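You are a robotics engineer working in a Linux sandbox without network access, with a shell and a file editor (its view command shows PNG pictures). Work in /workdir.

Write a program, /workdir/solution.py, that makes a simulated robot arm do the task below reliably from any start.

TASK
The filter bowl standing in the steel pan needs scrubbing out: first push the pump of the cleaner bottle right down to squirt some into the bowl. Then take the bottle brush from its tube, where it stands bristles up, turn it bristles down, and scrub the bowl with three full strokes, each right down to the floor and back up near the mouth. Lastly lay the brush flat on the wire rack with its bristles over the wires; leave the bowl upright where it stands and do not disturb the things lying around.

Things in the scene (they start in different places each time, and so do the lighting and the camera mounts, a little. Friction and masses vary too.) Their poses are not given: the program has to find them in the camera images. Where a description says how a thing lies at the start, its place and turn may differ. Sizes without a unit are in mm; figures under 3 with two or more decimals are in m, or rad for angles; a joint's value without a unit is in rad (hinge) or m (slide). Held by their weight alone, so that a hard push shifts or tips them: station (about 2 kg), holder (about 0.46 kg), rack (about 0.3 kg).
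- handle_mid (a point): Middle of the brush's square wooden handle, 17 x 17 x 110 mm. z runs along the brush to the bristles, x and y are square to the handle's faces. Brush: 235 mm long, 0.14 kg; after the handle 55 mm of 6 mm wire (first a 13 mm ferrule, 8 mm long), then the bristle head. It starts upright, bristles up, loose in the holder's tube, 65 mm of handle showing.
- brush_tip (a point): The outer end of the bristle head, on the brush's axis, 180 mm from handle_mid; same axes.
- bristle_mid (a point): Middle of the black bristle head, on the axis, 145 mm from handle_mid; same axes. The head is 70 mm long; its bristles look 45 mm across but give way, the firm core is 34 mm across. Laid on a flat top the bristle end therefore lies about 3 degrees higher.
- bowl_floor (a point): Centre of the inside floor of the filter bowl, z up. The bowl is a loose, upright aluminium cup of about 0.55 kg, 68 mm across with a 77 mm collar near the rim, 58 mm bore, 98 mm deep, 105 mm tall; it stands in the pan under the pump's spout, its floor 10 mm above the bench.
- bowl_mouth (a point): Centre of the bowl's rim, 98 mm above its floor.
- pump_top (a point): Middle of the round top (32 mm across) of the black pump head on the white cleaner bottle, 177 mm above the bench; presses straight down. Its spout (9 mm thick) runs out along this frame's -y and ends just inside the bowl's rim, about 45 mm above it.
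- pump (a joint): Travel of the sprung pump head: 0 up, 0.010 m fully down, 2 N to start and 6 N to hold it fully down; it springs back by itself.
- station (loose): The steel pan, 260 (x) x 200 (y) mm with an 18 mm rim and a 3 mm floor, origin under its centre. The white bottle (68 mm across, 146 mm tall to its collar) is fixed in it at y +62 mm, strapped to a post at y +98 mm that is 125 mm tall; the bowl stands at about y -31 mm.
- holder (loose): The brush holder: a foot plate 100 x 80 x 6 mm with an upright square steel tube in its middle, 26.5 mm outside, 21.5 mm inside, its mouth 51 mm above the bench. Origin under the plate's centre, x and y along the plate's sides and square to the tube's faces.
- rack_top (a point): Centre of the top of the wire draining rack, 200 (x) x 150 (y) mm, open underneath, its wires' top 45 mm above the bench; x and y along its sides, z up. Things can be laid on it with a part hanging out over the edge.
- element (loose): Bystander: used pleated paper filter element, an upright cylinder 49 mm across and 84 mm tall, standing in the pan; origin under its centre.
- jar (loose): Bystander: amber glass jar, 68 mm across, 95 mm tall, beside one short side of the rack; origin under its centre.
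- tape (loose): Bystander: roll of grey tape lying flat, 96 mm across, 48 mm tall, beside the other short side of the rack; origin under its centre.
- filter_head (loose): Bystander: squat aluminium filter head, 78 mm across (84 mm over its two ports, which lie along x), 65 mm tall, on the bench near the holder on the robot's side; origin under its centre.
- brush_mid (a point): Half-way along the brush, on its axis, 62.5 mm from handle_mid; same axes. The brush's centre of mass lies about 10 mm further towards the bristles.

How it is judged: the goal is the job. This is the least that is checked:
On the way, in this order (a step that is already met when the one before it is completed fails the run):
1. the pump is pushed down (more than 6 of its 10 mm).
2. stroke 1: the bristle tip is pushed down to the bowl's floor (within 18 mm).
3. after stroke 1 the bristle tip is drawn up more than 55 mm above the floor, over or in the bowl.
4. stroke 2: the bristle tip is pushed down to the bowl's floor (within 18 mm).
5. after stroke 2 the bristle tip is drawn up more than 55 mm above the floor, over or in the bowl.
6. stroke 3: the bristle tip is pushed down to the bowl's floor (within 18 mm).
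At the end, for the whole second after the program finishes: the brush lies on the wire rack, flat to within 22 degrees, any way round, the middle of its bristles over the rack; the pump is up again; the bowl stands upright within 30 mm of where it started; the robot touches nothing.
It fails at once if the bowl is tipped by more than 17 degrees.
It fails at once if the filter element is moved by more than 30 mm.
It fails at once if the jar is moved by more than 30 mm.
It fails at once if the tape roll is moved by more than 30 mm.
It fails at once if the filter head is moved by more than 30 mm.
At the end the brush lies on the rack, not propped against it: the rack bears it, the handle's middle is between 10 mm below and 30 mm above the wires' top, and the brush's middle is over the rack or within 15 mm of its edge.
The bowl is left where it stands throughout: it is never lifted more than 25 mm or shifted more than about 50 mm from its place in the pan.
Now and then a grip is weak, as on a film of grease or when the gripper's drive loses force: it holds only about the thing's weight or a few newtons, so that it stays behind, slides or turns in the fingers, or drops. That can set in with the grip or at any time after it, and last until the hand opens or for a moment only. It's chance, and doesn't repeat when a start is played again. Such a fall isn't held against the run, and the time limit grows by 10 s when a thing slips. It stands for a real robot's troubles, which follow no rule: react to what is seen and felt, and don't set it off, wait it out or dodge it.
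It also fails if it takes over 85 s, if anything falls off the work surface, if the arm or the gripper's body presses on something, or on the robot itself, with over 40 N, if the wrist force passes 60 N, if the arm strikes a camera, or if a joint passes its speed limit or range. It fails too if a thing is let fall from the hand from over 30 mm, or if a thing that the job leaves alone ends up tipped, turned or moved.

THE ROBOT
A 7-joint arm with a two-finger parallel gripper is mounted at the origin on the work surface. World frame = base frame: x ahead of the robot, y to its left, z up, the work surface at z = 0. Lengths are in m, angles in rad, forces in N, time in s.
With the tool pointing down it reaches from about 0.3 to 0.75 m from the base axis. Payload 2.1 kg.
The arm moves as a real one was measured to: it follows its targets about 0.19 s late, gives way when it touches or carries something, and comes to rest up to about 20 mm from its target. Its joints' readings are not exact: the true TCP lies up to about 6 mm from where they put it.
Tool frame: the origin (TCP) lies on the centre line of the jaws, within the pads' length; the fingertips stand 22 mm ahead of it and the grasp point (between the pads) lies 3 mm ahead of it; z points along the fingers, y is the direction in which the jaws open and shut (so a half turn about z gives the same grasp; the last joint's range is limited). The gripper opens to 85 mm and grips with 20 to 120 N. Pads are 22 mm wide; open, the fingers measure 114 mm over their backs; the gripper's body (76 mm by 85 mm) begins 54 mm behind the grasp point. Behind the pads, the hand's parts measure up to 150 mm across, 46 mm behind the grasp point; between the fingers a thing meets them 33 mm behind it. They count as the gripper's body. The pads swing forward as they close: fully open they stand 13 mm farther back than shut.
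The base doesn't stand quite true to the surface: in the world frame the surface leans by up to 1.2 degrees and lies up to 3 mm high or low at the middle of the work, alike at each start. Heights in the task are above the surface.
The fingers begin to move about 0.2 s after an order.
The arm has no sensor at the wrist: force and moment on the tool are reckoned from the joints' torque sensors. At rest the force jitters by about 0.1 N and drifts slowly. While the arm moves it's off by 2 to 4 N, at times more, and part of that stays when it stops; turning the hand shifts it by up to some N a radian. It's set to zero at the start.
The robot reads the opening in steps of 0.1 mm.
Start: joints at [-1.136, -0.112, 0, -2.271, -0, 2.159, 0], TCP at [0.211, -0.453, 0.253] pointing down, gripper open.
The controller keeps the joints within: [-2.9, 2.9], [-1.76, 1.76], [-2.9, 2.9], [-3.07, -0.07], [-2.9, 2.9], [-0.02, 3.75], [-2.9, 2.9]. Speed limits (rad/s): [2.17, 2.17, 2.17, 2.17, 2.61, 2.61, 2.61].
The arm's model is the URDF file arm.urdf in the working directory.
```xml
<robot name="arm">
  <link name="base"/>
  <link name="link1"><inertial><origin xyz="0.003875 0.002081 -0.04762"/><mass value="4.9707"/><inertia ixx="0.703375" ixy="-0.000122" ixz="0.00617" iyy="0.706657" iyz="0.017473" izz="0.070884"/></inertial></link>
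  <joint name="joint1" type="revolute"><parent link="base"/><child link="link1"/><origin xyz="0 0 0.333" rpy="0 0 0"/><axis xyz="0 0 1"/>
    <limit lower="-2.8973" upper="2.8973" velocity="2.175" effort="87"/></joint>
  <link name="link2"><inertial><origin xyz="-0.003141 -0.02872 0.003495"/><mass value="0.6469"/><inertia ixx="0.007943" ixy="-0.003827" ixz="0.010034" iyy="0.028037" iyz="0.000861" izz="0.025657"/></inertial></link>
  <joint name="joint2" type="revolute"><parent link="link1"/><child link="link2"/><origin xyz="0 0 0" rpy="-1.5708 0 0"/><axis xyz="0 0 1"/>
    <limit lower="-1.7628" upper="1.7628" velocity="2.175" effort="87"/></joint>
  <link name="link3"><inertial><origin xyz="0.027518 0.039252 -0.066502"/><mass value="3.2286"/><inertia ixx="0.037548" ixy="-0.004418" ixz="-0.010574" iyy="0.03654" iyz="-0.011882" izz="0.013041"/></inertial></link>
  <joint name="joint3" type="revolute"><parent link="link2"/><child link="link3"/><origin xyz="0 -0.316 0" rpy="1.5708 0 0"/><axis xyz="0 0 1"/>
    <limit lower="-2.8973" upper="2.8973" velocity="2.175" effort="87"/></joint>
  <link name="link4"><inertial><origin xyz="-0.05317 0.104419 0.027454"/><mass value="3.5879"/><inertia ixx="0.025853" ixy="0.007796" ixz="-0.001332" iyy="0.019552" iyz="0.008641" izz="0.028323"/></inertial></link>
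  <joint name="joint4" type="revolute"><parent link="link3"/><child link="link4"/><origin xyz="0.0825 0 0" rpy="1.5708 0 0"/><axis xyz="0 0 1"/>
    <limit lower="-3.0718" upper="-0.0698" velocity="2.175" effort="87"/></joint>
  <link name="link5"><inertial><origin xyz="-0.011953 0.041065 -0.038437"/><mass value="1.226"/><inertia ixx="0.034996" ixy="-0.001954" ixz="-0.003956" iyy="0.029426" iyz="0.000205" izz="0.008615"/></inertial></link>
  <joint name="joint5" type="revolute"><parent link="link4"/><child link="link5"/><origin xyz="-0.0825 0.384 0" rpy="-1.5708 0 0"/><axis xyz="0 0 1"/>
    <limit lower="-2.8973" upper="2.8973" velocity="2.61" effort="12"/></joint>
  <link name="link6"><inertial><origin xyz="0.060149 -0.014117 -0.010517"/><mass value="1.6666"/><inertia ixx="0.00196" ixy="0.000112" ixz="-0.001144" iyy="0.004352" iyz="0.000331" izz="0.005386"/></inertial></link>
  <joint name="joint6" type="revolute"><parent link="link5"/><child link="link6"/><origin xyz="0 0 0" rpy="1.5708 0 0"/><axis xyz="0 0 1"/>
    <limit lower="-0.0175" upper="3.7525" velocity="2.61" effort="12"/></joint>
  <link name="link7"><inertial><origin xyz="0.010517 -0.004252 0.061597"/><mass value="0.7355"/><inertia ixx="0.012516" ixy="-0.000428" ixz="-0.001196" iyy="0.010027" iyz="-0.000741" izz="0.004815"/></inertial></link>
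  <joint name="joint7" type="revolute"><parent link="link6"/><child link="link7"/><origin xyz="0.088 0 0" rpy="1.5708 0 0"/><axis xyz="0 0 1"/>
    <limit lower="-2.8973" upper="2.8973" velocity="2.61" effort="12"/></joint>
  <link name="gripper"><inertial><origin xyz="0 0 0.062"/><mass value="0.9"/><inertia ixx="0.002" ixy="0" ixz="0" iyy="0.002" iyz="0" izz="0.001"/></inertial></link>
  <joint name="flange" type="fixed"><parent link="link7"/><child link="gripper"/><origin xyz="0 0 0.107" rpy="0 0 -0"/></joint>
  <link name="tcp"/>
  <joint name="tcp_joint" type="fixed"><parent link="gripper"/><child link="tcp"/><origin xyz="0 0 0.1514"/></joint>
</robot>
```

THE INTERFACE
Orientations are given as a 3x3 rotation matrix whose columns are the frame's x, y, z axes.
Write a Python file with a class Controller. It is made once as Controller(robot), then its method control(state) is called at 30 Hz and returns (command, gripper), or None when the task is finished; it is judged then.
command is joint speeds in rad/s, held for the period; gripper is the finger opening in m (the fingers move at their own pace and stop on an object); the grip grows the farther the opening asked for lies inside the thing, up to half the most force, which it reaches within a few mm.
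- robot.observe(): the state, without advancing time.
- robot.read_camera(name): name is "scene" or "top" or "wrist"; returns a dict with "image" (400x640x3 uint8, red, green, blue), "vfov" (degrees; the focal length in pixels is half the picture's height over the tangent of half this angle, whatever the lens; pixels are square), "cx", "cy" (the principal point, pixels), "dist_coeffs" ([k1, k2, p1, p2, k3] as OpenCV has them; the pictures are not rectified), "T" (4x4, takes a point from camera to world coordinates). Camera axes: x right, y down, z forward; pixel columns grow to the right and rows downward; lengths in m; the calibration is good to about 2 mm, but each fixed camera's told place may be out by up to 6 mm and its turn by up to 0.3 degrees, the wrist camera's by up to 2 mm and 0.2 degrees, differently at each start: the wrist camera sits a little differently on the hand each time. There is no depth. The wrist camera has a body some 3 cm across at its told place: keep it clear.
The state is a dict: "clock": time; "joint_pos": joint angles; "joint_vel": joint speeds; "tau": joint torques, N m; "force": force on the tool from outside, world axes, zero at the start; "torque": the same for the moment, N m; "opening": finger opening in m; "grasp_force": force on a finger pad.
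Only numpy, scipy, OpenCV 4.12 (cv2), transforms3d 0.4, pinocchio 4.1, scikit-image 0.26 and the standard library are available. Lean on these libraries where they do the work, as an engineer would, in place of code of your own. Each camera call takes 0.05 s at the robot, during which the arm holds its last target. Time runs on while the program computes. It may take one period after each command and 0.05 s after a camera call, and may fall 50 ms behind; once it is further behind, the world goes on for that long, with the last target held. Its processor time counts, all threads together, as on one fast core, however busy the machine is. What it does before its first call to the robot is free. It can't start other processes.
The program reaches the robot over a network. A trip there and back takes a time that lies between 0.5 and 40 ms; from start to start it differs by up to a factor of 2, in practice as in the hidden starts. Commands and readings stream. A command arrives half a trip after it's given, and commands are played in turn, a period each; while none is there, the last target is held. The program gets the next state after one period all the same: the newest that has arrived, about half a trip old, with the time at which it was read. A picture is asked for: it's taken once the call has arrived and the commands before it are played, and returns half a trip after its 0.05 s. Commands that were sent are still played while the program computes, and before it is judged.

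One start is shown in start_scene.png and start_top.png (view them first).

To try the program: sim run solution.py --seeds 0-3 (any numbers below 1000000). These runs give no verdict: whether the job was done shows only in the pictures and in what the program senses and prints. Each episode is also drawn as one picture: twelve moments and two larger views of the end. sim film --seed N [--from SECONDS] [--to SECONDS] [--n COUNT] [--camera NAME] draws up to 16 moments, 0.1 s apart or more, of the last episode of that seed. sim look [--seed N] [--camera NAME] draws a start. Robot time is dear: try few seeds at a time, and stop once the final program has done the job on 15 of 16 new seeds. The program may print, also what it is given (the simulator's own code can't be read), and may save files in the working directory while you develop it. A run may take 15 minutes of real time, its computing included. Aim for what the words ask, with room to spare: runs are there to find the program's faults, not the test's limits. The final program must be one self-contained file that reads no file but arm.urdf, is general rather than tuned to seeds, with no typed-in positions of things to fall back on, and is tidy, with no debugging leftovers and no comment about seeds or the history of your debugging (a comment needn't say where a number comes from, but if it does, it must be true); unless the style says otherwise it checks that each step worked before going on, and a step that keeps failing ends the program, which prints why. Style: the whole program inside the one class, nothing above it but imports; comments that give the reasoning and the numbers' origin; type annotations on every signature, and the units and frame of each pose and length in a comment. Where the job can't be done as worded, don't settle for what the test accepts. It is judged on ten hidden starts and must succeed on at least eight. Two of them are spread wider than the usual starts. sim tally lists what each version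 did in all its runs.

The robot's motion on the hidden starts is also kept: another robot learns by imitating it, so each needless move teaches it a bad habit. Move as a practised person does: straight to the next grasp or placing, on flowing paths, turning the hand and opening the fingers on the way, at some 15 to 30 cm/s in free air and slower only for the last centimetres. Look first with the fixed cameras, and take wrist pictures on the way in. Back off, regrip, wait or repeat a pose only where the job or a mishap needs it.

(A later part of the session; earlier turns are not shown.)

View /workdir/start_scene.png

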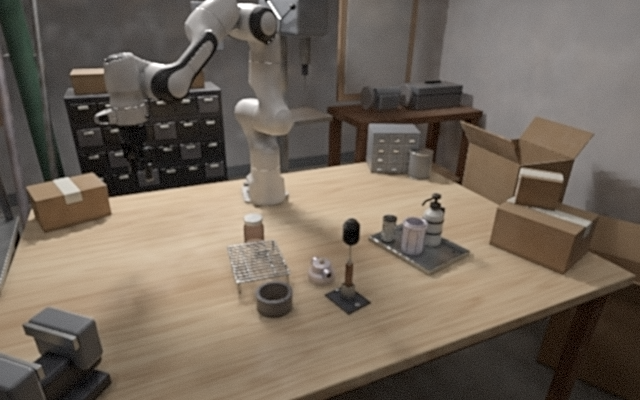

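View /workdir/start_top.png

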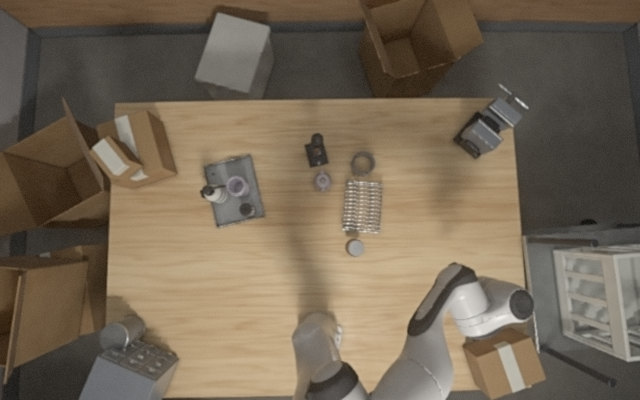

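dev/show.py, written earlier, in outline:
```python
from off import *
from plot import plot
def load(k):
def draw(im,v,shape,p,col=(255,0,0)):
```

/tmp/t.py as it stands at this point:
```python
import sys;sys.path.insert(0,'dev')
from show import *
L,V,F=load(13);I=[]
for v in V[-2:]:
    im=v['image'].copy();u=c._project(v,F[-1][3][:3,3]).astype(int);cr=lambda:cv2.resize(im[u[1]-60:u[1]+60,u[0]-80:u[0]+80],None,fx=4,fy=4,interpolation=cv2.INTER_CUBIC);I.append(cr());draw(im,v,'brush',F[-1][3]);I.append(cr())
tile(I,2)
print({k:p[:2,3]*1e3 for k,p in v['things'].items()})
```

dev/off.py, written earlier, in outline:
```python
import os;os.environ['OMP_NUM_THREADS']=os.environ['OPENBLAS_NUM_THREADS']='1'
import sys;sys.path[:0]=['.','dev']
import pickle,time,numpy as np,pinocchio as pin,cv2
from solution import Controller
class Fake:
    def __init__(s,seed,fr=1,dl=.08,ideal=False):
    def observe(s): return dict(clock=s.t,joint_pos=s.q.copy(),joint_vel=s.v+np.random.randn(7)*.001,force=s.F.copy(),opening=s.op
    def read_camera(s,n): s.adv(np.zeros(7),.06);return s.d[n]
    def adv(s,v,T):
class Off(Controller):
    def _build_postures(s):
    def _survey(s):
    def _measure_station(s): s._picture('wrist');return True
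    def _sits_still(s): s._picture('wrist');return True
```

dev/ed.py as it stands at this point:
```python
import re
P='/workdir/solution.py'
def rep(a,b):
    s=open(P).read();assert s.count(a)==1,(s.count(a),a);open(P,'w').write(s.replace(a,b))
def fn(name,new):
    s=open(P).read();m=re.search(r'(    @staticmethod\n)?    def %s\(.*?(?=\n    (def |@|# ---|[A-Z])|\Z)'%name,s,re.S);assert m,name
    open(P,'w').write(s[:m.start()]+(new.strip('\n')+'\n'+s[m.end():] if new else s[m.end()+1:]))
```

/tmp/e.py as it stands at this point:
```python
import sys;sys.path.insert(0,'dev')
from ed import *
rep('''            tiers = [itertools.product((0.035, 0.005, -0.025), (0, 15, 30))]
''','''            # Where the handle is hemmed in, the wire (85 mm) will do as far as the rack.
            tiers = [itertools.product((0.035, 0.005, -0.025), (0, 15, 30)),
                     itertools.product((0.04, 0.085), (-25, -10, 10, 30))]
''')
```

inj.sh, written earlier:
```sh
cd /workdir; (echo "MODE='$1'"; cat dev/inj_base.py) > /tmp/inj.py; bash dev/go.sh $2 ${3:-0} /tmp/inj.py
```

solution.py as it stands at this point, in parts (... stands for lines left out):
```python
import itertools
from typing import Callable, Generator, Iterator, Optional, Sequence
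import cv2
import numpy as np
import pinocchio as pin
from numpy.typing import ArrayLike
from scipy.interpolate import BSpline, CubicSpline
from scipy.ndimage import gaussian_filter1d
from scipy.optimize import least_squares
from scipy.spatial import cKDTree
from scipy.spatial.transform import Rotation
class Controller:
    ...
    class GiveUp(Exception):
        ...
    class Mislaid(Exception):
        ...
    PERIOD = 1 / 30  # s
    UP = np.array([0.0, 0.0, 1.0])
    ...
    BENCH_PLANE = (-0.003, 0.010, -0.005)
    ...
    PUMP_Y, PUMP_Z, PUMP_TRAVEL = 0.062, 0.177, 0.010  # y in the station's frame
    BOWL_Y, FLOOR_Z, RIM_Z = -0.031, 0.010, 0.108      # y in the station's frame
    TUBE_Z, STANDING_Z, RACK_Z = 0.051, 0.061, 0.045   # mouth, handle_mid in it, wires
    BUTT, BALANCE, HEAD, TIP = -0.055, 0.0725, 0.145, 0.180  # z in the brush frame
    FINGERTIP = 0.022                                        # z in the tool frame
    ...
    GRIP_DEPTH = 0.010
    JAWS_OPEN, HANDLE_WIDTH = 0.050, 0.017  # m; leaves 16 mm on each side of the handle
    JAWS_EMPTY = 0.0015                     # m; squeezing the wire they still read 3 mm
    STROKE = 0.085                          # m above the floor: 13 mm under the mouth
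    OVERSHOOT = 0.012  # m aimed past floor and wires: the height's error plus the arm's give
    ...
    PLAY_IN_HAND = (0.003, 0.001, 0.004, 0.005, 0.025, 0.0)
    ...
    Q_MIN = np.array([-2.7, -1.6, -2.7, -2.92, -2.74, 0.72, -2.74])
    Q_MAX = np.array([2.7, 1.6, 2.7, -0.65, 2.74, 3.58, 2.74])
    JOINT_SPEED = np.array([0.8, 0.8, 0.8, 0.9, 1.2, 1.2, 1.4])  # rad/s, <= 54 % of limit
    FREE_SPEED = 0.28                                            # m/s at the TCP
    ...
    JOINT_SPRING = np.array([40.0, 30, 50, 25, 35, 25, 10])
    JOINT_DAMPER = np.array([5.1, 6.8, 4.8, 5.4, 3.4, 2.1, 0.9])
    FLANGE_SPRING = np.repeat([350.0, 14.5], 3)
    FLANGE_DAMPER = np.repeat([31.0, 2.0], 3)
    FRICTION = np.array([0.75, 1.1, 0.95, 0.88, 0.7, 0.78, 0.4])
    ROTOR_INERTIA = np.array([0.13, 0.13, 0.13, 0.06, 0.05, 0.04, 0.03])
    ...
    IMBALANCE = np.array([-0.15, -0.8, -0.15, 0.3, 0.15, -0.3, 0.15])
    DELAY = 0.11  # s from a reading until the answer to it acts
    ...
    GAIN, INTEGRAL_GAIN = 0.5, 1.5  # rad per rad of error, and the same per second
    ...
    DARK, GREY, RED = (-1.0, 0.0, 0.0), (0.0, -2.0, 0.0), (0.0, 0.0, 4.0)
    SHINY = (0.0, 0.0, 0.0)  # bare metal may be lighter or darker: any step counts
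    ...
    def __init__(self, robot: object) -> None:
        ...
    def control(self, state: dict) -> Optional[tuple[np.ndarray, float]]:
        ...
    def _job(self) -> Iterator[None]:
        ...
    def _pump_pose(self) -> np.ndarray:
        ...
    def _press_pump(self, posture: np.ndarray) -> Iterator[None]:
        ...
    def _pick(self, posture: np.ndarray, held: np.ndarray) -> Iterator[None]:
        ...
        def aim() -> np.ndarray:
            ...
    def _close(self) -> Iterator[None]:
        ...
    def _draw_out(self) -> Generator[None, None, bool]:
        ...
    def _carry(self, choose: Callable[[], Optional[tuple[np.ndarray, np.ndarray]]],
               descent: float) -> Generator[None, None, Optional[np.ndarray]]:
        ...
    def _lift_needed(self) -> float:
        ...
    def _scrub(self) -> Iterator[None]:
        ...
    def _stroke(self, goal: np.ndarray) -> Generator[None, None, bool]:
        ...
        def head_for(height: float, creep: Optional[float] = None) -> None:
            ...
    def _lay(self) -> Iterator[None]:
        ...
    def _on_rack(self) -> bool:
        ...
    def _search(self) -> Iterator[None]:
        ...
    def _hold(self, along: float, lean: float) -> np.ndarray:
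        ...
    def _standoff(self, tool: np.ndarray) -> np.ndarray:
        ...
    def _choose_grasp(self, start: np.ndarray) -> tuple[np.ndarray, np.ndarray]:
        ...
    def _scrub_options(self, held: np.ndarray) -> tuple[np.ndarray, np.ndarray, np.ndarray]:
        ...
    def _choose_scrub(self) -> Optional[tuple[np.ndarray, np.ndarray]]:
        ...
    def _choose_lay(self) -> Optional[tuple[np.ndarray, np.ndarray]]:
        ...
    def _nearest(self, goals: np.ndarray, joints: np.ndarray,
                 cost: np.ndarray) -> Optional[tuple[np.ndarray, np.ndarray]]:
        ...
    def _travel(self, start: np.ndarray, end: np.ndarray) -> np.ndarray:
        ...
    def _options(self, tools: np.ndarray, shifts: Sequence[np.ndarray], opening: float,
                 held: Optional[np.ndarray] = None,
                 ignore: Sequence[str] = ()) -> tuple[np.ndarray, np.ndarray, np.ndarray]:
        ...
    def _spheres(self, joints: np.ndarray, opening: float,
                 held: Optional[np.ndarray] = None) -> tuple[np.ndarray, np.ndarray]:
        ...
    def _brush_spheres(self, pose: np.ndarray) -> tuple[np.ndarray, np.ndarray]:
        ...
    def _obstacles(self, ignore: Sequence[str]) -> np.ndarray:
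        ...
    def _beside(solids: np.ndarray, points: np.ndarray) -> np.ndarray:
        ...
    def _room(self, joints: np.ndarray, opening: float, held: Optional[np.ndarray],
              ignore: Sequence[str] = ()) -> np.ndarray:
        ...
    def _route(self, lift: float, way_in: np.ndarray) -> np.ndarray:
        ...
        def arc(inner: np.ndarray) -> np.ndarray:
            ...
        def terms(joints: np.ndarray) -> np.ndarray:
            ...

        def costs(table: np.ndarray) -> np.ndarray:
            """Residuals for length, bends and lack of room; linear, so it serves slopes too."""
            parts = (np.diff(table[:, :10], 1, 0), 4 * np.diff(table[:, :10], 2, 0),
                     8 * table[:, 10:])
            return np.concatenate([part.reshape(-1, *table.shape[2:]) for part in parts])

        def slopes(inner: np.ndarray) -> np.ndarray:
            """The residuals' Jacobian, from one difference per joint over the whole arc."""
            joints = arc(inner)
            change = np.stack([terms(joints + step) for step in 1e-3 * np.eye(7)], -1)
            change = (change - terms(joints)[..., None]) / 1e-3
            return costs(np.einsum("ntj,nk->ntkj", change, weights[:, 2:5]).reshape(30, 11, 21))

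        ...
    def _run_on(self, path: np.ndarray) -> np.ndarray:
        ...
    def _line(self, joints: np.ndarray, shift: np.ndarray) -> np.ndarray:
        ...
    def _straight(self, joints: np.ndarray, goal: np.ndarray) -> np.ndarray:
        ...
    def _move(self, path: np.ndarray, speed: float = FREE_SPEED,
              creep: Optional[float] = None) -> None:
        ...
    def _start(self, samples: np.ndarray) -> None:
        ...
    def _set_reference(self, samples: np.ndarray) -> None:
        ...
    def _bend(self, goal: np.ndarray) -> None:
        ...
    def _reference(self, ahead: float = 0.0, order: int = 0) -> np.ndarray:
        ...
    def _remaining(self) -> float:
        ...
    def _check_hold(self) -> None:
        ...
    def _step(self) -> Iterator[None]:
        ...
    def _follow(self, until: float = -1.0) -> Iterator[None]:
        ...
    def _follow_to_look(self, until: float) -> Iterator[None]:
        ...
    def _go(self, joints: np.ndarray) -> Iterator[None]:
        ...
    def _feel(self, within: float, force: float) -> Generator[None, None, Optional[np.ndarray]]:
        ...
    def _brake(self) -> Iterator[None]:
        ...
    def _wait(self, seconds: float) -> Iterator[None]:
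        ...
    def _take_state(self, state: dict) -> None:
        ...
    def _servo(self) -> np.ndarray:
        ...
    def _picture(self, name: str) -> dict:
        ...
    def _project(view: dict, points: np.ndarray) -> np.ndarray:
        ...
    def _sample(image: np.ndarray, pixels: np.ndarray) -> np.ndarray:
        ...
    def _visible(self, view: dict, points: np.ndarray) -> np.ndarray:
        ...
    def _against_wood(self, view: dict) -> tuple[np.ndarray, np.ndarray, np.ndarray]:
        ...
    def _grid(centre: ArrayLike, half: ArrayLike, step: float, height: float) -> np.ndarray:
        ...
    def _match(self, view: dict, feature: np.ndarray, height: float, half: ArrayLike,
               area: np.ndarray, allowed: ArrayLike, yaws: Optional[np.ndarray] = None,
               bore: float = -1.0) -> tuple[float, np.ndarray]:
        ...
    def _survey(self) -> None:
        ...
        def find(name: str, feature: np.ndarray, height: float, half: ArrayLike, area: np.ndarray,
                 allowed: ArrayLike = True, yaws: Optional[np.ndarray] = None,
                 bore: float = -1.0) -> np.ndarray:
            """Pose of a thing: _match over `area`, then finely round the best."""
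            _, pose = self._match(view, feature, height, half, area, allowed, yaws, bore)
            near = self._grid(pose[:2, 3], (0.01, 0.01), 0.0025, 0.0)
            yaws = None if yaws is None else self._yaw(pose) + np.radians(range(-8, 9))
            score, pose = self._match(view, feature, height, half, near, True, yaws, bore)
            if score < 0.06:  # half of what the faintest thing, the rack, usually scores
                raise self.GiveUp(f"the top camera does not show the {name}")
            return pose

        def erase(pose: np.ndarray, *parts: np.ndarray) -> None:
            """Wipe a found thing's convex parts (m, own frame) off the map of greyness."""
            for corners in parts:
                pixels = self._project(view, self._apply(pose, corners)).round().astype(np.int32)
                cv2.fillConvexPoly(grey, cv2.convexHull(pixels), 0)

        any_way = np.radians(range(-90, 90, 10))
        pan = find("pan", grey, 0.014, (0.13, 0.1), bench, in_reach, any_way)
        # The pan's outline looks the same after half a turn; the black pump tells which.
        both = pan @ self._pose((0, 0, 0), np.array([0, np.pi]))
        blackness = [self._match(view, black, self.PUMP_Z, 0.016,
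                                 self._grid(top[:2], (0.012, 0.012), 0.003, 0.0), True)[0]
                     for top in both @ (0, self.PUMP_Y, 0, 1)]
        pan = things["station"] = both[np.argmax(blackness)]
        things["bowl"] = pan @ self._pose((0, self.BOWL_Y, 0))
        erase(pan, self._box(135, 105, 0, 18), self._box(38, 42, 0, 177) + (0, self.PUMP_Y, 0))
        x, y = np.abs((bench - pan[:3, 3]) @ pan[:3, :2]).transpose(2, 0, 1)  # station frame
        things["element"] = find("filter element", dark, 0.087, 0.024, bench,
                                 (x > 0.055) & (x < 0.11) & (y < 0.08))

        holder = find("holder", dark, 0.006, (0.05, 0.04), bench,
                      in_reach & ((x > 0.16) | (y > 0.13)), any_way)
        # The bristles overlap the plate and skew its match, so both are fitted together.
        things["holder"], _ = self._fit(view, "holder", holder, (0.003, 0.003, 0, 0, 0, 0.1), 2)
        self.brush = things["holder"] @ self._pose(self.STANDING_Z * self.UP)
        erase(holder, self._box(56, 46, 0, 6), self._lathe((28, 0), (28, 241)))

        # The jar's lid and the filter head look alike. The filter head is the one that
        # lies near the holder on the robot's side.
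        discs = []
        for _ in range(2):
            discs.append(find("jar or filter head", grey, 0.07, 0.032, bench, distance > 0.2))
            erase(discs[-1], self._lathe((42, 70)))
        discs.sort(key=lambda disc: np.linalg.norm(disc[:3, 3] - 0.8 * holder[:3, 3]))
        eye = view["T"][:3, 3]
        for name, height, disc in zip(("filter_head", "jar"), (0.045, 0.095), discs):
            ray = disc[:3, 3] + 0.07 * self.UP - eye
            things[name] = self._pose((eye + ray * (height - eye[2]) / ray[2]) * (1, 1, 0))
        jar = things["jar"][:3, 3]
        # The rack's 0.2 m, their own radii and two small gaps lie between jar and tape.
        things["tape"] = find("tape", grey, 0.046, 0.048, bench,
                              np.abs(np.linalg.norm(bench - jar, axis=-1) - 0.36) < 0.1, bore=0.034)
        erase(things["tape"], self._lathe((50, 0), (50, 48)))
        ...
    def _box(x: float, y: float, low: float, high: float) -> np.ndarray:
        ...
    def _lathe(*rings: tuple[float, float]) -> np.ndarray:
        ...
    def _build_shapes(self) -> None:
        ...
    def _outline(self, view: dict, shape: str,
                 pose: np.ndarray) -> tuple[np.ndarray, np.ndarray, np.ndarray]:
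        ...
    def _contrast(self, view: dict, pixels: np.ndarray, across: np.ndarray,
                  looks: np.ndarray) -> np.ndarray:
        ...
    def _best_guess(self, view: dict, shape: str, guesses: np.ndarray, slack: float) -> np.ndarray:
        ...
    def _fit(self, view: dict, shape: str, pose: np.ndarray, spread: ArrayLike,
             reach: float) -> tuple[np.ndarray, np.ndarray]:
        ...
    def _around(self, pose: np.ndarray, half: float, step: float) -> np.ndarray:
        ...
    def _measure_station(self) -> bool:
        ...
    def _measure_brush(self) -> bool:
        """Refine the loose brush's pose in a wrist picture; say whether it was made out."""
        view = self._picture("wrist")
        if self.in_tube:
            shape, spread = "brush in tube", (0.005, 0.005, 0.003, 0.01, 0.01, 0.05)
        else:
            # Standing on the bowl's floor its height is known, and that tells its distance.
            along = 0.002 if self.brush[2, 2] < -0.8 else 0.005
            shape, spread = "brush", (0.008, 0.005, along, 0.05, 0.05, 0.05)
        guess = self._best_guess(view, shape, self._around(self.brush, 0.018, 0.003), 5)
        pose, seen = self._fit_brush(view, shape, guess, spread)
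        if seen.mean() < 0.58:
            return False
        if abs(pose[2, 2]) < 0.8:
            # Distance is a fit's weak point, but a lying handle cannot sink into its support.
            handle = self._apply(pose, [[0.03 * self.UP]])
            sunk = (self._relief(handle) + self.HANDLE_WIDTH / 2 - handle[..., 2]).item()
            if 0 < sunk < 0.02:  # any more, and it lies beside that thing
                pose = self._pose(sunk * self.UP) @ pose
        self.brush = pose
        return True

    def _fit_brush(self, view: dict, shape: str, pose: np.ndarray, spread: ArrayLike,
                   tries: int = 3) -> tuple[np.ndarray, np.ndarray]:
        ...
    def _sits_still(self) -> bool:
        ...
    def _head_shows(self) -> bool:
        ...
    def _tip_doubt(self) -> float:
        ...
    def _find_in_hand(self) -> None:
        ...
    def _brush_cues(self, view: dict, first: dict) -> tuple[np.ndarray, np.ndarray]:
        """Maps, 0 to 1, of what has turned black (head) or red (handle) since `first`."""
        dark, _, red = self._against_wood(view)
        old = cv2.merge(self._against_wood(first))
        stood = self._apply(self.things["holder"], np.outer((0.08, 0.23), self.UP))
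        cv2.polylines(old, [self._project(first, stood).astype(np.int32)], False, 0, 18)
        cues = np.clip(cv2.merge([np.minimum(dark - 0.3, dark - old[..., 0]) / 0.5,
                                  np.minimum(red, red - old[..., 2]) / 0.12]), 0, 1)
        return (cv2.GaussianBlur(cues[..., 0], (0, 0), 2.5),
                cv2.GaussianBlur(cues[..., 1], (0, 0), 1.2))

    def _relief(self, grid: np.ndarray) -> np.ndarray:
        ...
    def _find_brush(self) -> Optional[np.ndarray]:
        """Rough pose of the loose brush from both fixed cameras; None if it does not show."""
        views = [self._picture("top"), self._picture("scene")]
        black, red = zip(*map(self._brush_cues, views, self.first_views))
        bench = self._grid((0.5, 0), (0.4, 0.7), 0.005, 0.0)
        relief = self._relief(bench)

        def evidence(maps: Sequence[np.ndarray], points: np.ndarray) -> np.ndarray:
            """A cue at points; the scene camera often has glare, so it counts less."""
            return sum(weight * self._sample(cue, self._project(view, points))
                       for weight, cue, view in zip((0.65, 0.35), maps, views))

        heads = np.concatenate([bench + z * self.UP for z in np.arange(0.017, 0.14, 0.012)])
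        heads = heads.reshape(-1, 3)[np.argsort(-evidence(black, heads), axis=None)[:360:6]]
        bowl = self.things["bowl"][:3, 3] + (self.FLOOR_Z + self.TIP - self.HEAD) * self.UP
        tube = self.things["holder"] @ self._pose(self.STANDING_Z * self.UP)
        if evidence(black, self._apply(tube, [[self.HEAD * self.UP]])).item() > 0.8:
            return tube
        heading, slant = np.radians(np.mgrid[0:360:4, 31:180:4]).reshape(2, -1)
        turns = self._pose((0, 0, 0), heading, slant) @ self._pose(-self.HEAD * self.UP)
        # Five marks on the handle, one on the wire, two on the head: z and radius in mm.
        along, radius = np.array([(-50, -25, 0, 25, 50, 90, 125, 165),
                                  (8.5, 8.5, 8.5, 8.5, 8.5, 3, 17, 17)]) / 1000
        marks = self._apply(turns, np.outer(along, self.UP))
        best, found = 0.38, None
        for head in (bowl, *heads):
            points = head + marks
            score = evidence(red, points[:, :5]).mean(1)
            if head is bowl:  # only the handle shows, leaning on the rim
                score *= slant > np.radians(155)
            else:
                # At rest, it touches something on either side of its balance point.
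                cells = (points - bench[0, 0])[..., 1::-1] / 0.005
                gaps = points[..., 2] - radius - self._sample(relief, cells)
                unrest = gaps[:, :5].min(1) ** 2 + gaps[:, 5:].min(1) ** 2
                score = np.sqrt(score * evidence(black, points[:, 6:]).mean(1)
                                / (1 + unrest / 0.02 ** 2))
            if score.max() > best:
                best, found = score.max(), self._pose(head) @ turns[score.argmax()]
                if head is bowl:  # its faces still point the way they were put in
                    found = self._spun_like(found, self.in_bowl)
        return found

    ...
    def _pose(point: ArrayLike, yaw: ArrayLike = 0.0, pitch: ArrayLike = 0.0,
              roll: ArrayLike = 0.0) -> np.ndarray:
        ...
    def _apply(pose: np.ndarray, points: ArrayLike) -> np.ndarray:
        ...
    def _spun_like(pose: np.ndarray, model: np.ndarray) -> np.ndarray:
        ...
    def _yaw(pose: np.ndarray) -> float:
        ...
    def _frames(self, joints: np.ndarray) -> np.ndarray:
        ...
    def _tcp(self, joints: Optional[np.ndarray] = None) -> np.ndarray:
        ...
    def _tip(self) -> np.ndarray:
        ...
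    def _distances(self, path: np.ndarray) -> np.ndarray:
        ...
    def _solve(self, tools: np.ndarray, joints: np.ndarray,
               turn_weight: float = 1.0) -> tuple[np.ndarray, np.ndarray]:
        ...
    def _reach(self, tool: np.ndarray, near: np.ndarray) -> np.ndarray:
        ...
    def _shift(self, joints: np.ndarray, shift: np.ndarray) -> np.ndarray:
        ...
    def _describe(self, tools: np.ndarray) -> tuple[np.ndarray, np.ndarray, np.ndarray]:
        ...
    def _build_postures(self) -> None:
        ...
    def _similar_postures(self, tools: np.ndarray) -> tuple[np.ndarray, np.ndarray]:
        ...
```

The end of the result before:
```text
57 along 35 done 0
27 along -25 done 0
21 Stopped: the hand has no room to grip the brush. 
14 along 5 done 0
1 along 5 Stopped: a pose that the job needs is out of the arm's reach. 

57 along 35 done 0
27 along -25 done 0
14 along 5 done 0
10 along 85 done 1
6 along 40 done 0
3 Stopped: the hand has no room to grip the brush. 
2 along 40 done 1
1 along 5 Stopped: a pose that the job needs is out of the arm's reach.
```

```bash
cd /workdir && bash dev/inj.sh slide 13; awk 'length>100{print FILENAME": "FNR}' solution.py; python -m pyflakes solution.py 2>&1 | head
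```

```text
seed 13: ran (37.88 s, 2.69 s of it while the program computed)
  peaks : {'wrist_N': 15.58, 'joint_speed': 0.54}
    3.6 feel [-4.6  0.8 14.9] z -12.3
    10.2 INJECT slide
    Looking for the brush: it slid out of the fingers.
    11.4 FIND (array([ 436.1, -244.8,   19.5]), array([-5.6, -8.3, -0.2]))
    11.9 FIND (array([ 436.1, -244.8,   19.5]), array([-5.6, -8.3, -0.2]))
    16.5 held tip [-145.    0.   10.] lean 0.0 open 15.5 gf 64 tipz 118.3 cpu 0.030
    The brush has slipped in the fingers.
    17.0 WIDE True [-144.9   -1.4   27. ] lean 4.5
    22.3 feel [ 0.4 -0.3  6.4] z 7.1
    25.5 feel [ 0.4 -0.1  5.6] z 7.0
    27.6 feel [-0.1  0.6  6.1] z 7.0
    31.6 held tip [-148.8   -1.4   26.1] lean 3.5 open 15.3 gf 65 tipz 113.8 cpu 0.025
    The brush has slipped in the fingers.
    32.1 WIDE True [-146.6   -1.3   41.6] lean 11.0
    35.2 feel [-0.3 -1.   5.5] z 70.1
    Done: pumped, scrubbed three strokes, brush on the rack.
seed 13 drawn, picture: /workdir/pics/film_58_13.png
1 run
```

```bash
cd /workdir && python dev/show.py 13 12,13,14,15,16,19,22,23,24,25,28,29 ; cat > /tmp/t.py <<'EOF'
import sys;sys.path.insert(0,'dev')
from show import *
L,V,F=load(13)
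for v in V[11:]:
    h=v['held'];print(v['k'],round(v['state']['clock'],1),v['brush'][:3,3]*1e3 if h is None else ((h@(0,0,.035,1))[:3]*1e3,(h@(0,0,.18,1))[:3]*1e3),v['state']['opening'])
EOF
python /tmp/t.py
```

View /workdir/pics/n.png

```text
11 11.9 [697.8  -29.28  56.57] 0.049980000000000004
12 14.2 [ 436.07 -244.81   19.53] 0.049980000000000004
13 14.6 [ 430.91 -246.07   11.72] 0.049980000000000004
14 14.8 [ 433.27 -252.17   26.48] 0.049980000000000004
15 16.5 (array([ 0.,  0., 10.]), array([-145.,    0.,   10.])) 0.01554
16 17.0 (array([ 0.,  0., 10.]), array([-145.,    0.,   10.])) 0.01554
17 18.3 (array([-0.39, -0.84, 15.58]), array([-144.94,   -1.4 ,   27.01])) 0.01554
18 18.5 (array([-0.35, -1.31, 13.62]), array([-144.63,   -0.98,   28.08])) 0.01554
19 18.8 (array([-0.25, -1.17, 14.37]), array([-144.75,   -1.27,   26.42])) 0.01554
20 24.3 (array([-0.57, -1.32, 14.74]), array([-144.95,   -0.89,   28.16])) 0.01554
21 26.4 (array([-4.71, -1.36, 14.28]), array([-148.98,   -1.51,   28.82])) 0.01554
22 29.6 (array([-4.51, -1.3 , 16.16]), array([-149.06,   -1.55,   27.65])) 0.01554
23 30.6 (array([-4.47, -1.18, 17.07]), array([-149.08,   -1.73,   27.71])) 0.01554
24 31.6 (array([-4.04, -1.41, 17.19]), array([-148.77,   -1.43,   26.09])) 0.01533
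25 32.1 (array([-4.04, -1.41, 17.19]), array([-148.77,   -1.43,   26.09])) 0.01533
26 33.3 (array([-4.25, -1.57, 13.88]), array([-146.58,   -1.28,   41.55])) 0.01533
27 33.8 (array([-3.88, -1.49, 15.15]), array([-146.6 ,   -1.28,   40.78])) 0.01533
28 34.2 (array([-4.54, -1.63, 11.94]), array([-146.23,   -1.23,   42.76])) 0.01533
29 35.2 (array([-4.58, -1.53, 12.98]), array([-146.5 ,   -1.32,   42.72])) 0.01533
30 36.5 [490.01 443.58  55.62] 0.049980000000000004
```

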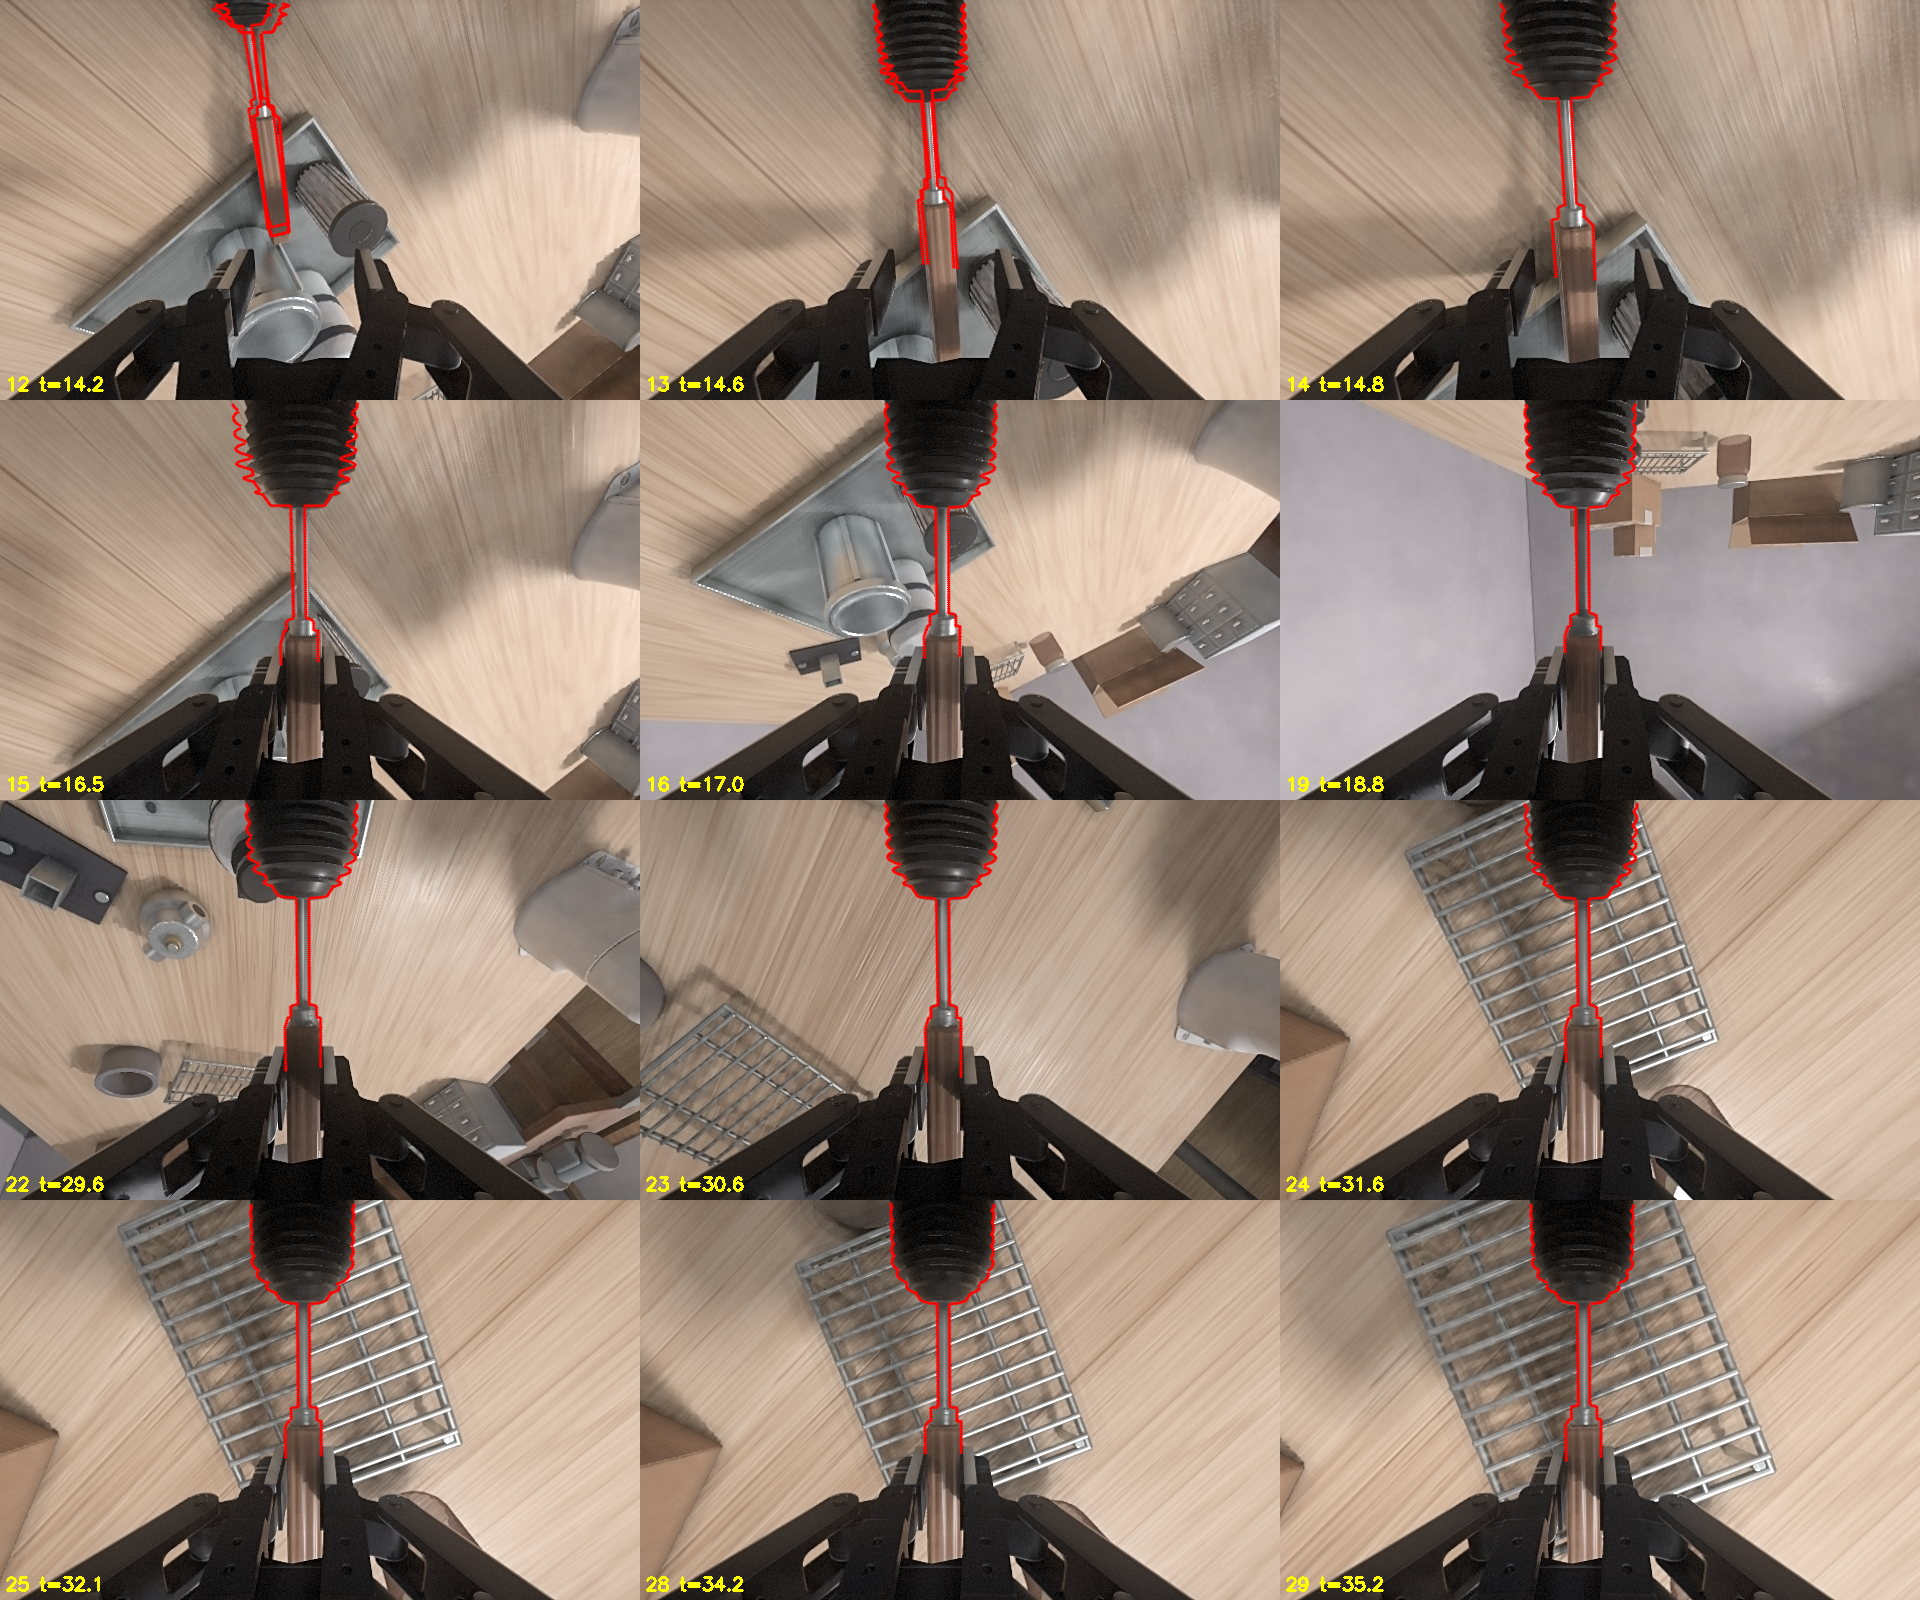

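```bash
cd /workdir && cat > /tmp/t.py <<'EOF'
import sys;sys.path.insert(0,'dev')
from off import *
r=Fake(4);im=cv2.resize(r.d['top']['image'],None,fx=2,fy=2);N=[]
for s in range(500,660):
    r.d['top']['image']=cv2.imread(f'data/look/{s}.png')[...,::-1].copy();c=Off(r);m=c._match;G=[]
    def f(*a,**k): G.append(a);return m(*a,**k)
    c._match=f;c._survey();v=c.first_views[0]
    for k,col in (('jar',(0,255,0)),('tape',(0,0,255)),('rack',(255,0,0)),('station',(255,255,0))): cv2.circle(im,(2*c._project(v,c.things[k][:3,3]+.05*c.UP)).astype(int),3,col,-1)
    grey,bench=G[0][1],G[0][4];al=np.linalg.norm(bench,axis=-1)>.2
    N.append((m(v,grey,.07,.032,bench,al)[0],m(v,grey,.046,.048,bench,al,None,.034)[0]))
b=c._grid((.5,0),(.5,.7),.02,.05).reshape(-1,3)
for u in c._project(v,b[~c._visible(v,b)]): cv2.circle(im,(2*u).astype(int),1,(255,0,255),-1)
cv2.imwrite('pics/o.png',im[...,::-1]);print('clutter disc, ring',np.percentile(N,[0,50,90,100],axis=0))
EOF
python /tmp/t.py
```

View /workdir/pics/o.png

```text
clutter disc, ring [[0.15 0.05]
 [0.22 0.1 ]
 [0.26 0.12]
 [0.31 0.16]]
```

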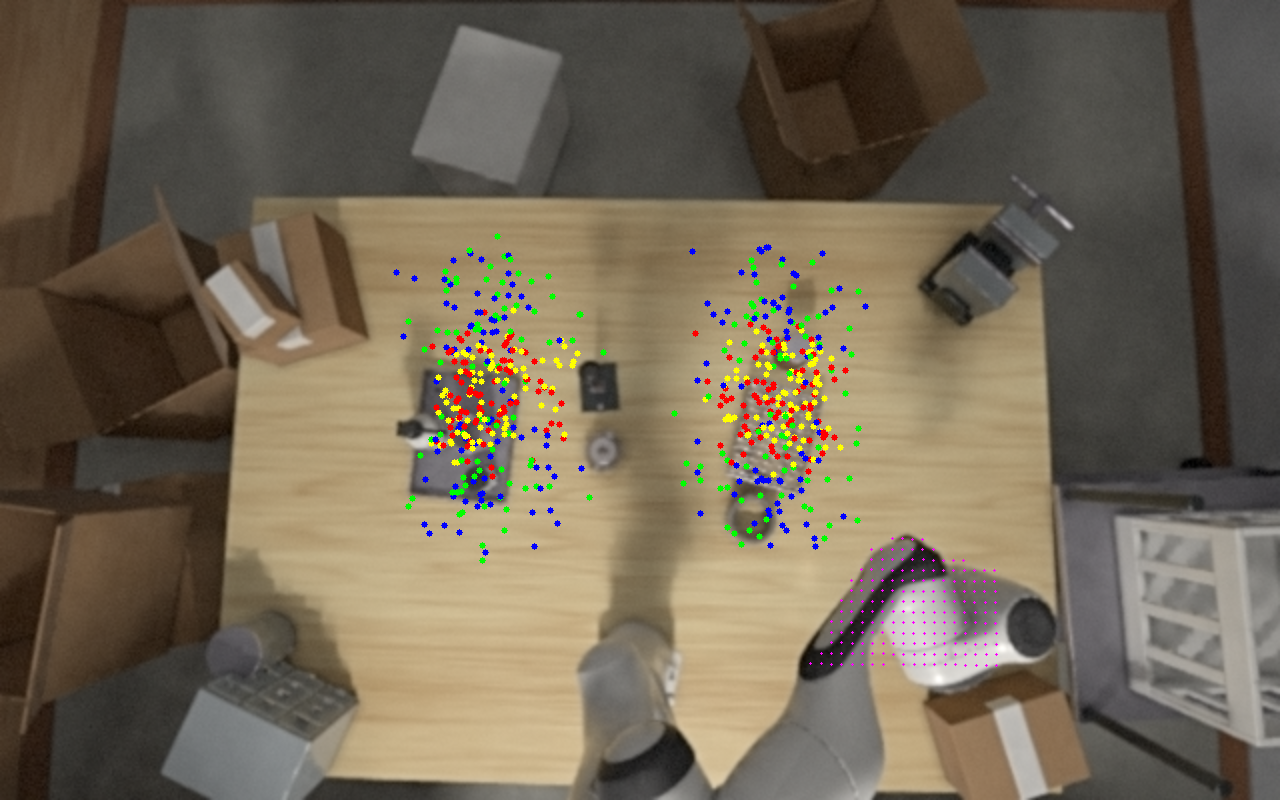

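```bash
cd /workdir && cat > /tmp/e.py <<'EOF'
import sys;sys.path.insert(0,'dev')
from ed import *
rep("# half of what the faintest thing, the rack, usually scores","# the faintest thing, the rack, scores 0.1 or more")
rep('''            ray = disc[:3, 3] + 0.07 * self.UP - eye
''','''            ray = disc[:3, 3] + 0.07 * self.UP - eye  # followed to the thing's own height
''')
rep('''        stood = self._apply(self.things["holder"]''','''        # Where the brush itself stood in the first picture, nothing counts as old.
        stood = self._apply(self.things["holder"]''')
rep('''        heads = np.concatenate([bench''','''        # The blackest places are tried as the head, with the handle in every direction.
        heads = np.concatenate([bench''')
rep('''        best, found = 0.38, None
''','''        best, found = 0.38, None  # the least score that counts, of 1 for a perfect match
''')
rep('''        if seen.mean() < 0.58:
''','''        if seen.mean() < 0.58:  # a good fit has some 80 % of the outline on edges
''')
EOF
python /tmp/e.py; cat > /tmp/chk.py <<'EOF'
import ast,re
s=open('solution.py').read();t=ast.parse(s)
print([type(n).__name__ for n in t.body if not isinstance(n,(ast.Import,ast.ImportFrom))])
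for n in ast.walk(t):
    if isinstance(n,(ast.Import,ast.ImportFrom)):
        for a in n.names:
            k=a.asname or a.name
            if len(re.findall(r'\b%s\b'%k,s))<2: print('unused import',k)
    if isinstance(n,ast.FunctionDef):
        if n.returns is None or any(a.annotation is None and a.arg!='self' for a in n.args.args): print('annot',n.name)
        if not ast.get_docstring(n): print('nodoc',n.name)
        if len(re.findall(r'\b%s\b'%n.name,s))<2: print('unused fn',n.name)
        st={x.id for x in ast.walk(n) if isinstance(x,ast.Name) and isinstance(x.ctx,ast.Store)}|{a.arg for a in n.args.args};ld={x.id for x in ast.walk(n) if isinstance(x,ast.Name) and isinstance(x.ctx,ast.Load)}
        if st-ld-{'_'}: print('unused var',n.name,st-ld-{'_'})
for k in set(re.findall(r'\b[A-Z][A-Z_]{2,}\b',s))|set(re.findall(r'self\.(\w+)',s)):
    if len(re.findall(r'\b%s\b'%k,s))<2: print('once',k)
print(max(map(len,s.split('\n'))),re.findall(r'(?i)seed|dbg|debug|todo',s),re.findall(r'.*lambda.*',s))
EOF
python /tmp/chk.py; sed -n 28,118p solution.py; python dev/plan.py 0 24 | grep -c Done
```

```text
['ClassDef']
nodoc __init__
unused fn __init__
once ZYX
once INTER_LINEAR
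once LUT
once BORDER_REPLICATE
once TM_CCORR
100 [] ['        for start in sorted(starts, key=lambda x: np.linalg.norm(costs(terms(arc(x))))):', '            best = least_squares(lambda x: costs(terms(arc(x))), start, slopes,', '        discs.sort(key=lambda disc: np.linalg.norm(disc[:3, 3] - 0.8 * holder[:3, 3]))', '        pose, _ = max(fits, key=lambda fit: (fit[1] - 0.5).sum())']
    """

    class GiveUp(Exception):
        """A step keeps failing or cannot be done: the program ends."""

    class Mislaid(Exception):
        """The brush is neither in the hand nor where it was thought to be."""

    PERIOD = 1 / 30  # s
    UP = np.array([0.0, 0.0, 1.0])

    # The bench's top in the base frame, z = a + b x + c y (m), which is alike at each start.
    # A rough estimate from wrist pictures and contact heights; touch makes up the rest.
    BENCH_PLANE = (-0.003, 0.010, -0.005)

    # Sizes from the task (m). Heights are above the bench.
    PUMP_Y, PUMP_Z, PUMP_TRAVEL = 0.062, 0.177, 0.010  # y in the station's frame
    BOWL_Y, FLOOR_Z, RIM_Z = -0.031, 0.010, 0.108      # y in the station's frame
    TUBE_Z, STANDING_Z, RACK_Z = 0.051, 0.061, 0.045   # mouth, handle_mid in it, wires
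    BUTT, BALANCE, HEAD, TIP = -0.055, 0.0725, 0.145, 0.180  # z in the brush frame
    FINGERTIP = 0.022                                        # z in the tool frame

    # The handle is held 10 mm ahead of the TCP (m, tool z): it lies wholly on the pads,
    # yet the fingertips stand out too little to meet the spout or the rack.
    GRIP_DEPTH = 0.010
    JAWS_OPEN, HANDLE_WIDTH = 0.050, 0.017  # m; leaves 16 mm on each side of the handle
    JAWS_EMPTY = 0.0015                     # m; squeezing the wire they still read 3 mm
    STROKE = 0.085                          # m above the floor: 13 mm under the mouth
    OVERSHOOT = 0.012  # m aimed past floor and wires: the height's error plus the arm's give

    # Between flat pads the brush can only slide in their plane and turn about their
    # normal: its play along and about its own axes (m, rad) from one look to the next.
    PLAY_IN_HAND = (0.003, 0.001, 0.004, 0.005, 0.025, 0.0)

    # Joint ranges for planning (rad): about 0.15 inside the true ones; the elbow never
    # straightens and joint 6 never folds the camera against the forearm.
    Q_MIN = np.array([-2.7, -1.6, -2.7, -2.92, -2.74, 0.72, -2.74])
    Q_MAX = np.array([2.7, 1.6, 2.7, -0.65, 2.74, 3.58, 2.74])
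    JOINT_SPEED = np.array([0.8, 0.8, 0.8, 0.9, 1.2, 1.2, 1.4])  # rad/s, <= 54 % of limit
    FREE_SPEED = 0.28                                            # m/s at the TCP

    # The arm acts as springs and dampers at the joints and at the flange (three linear,
    # three angular), with dry friction. SI values, fitted to a logged free motion.
    JOINT_SPRING = np.array([40.0, 30, 50, 25, 35, 25, 10])
    JOINT_DAMPER = np.array([5.1, 6.8, 4.8, 5.4, 3.4, 2.1, 0.9])
    FLANGE_SPRING = np.repeat([350.0, 14.5], 3)
    FLANGE_DAMPER = np.repeat([31.0, 2.0], 3)
    FRICTION = np.array([0.75, 1.1, 0.95, 0.88, 0.7, 0.78, 0.4])
    ROTOR_INERTIA = np.array([0.13, 0.13, 0.13, 0.06, 0.05, 0.04, 0.03])
    # Steady torque (N m) that each joint needs beyond the arm's own gravity compensation.
    IMBALANCE = np.array([-0.15, -0.8, -0.15, 0.3, 0.15, -0.3, 0.15])
    DELAY = 0.11  # s from a reading until the answer to it acts
    # The model does most of the servo's work; with that delay its feedback must be gentle.
    GAIN, INTEGRAL_GAIN = 0.5, 1.5  # rad per rad of error, and the same per second

    # What marks the inside of an outline, as weights on the channels of _picture.
    DARK, GREY, RED = (-1.0, 0.0, 0.0), (0.0, -2.0, 0.0), (0.0, 0.0, 4.0)
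    SHINY = (0.0, 0.0, 0.0)  # bare metal may be lighter or darker: any step counts

    # ------------------------------------------------------------------ interface

    def __init__(self, robot: object) -> None:
        cv2.setNumThreads(1)
        self.robot = robot
        self.rng = np.random.default_rng(0)
        height, slope_x, slope_y = self.BENCH_PLANE
        self.base = np.linalg.inv(self._pose((0, 0, height), 0, -slope_x, slope_y))
        self.model = pin.buildModelFromUrdf("arm.urdf")
        self.model.jointPlacements[1] = pin.SE3(self.base) * self.model.jointPlacements[1]
        self.data = self.model.createData()
        self.tcp_id = self.model.getFrameId("tcp")
        self.flange_id = self.model.getFrameId("gripper")
        self._build_postures()
        self._build_shapes()

        self.things: dict[str, np.ndarray] = {}  # poses, origin on the bench under each
        self.first_views: list[dict] = []        # the fixed cameras' first pictures
        self.brush = np.eye(4)                   # its pose while it is not held
        self.held: Optional[np.ndarray] = None   # its pose in the tool frame while held
        self.in_bowl = np.eye(4)                 # its pose at the bottom of a stroke
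        self.mount = np.eye(4)                   # the wrist camera's pose in the tool frame
        self.wrist_field = 0.0                   # tangent of half its vertical field of view
        self.in_tube = True
        self.in_view = True       # the last look made out the held brush
        self.has_slipped = False  # it has moved in the fingers since they closed
        self.wary = False         # after a mishap, places are less sure: descend slowly
        self.strokes = 0

        self.state = robot.observe()
        self.home = self.state["joint_pos"].copy()
        self.target = self.home.copy()  # the arm's own target: the sum of our commands
24
```

```bash
cd /workdir && cat > /tmp/e.py <<'EOF'
import sys;sys.path.insert(0,'dev')
from ed import *
rep('''        for start in sorted(starts, key=lambda x: np.linalg.norm(costs(terms(arc(x))))):
            best = least_squares(lambda x: costs(terms(arc(x))), start, slopes,
''','''        for index in np.argsort([np.linalg.norm(residuals(start)) for start in starts]):
            best = least_squares(residuals, starts[index], slopes,
''')
rep('''        def slopes(inner''','''        def residuals(inner: np.ndarray) -> np.ndarray:
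            """The costs of the arc with the given inner knots."""
            return costs(terms(arc(inner)))

        def slopes(inner''')
rep('''        discs.sort(key=lambda disc: np.linalg.norm(disc[:3, 3] - 0.8 * holder[:3, 3]))
''','''        first, second = (np.linalg.norm(disc[:3, 3] - 0.8 * holder[:3, 3]) for disc in discs)
        if second < first:
            discs.reverse()
''')
rep('''max(fits, key=lambda fit: (fit[1] - 0.5).sum())''','''fits[np.argmax([(on_edge - 0.5).sum() for _, on_edge in fits])]''')
rep('''        cv2.setNumThreads(1)
''','''        """Build the models while time is still free, then take the first reading."""
        cv2.setNumThreads(1)
''')
EOF
python /tmp/e.py; python /tmp/chk.py | tail -1; python dev/plan.py 0 24 | grep -c Done; python dev/t9.py 500 660 | tail -5 | cut -c1-90; md5sum solution.py; sim run solution.py --seeds 100-103 | tee -a dev/final.txt
```

```text
100 [] []
24
[[-0.628  0.353 -0.413 -0.379 -0.108 -0.065 -0.152 -0.113  0.149  0.001  0.152  0.     0.4
 [-0.541  0.381 -0.383 -0.359 -0.103 -0.062 -0.151 -0.091  0.152  0.001  0.153  0.001  0.4
 [-0.017  0.512  0.149 -0.014 -0.087 -0.045 -0.127  0.014  0.167  0.024  0.165  0.023  0.6
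 [ 0.468  0.653  0.383  0.398 -0.078 -0.021 -0.09   0.102  0.181  0.054  0.18   0.049  0.6
 [ 0.628  0.681  0.414  0.435 -0.076 -0.018 -0.087  0.124  0.193  0.06   0.185  0.053  0.7
da7574068f03fdf8a885593f2527191c  solution.py
seed 100: ran (23.86 s, 0.49 s of it while the program computed)
  peaks (forces smoothed over 0.04 s; joint_speed as a share of its limit): {'wrist_N': 13.45, 'joint_speed': 0.61}
  printed:
    Done: pumped, scrubbed three strokes, brush on the rack.
seed 101: ran (22.42 s, 0.48 s of it while the program computed)
  peaks (forces smoothed over 0.04 s; joint_speed as a share of its limit): {'wrist_N': 16.42, 'joint_speed': 0.61}
  printed:
    Done: pumped, scrubbed three strokes, brush on the rack.
seed 102: ran (23.42 s, 0.42 s of it while the program computed)
  peaks (forces smoothed over 0.04 s; joint_speed as a share of its limit): {'wrist_N': 15.19, 'joint_speed': 0.61}
  printed:
    Done: pumped, scrubbed three strokes, brush on the rack.
seed 103: ran (22.82 s, 0.42 s of it while the program computed)
  peaks (forces smoothed over 0.04 s; joint_speed as a share of its limit): {'wrist_N': 15.4, 'joint_speed': 0.61}
  printed:
    Done: pumped, scrubbed three strokes, brush on the rack.
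seed 100 drawn, picture: /workdir/pics/film_62_100.png
seed 101 drawn, picture: /workdir/pics/film_62_101.png
seed 102 drawn, picture: /workdir/pics/film_62_102.png
seed 103 drawn, picture: /workdir/pics/film_62_103.png
4 run
```

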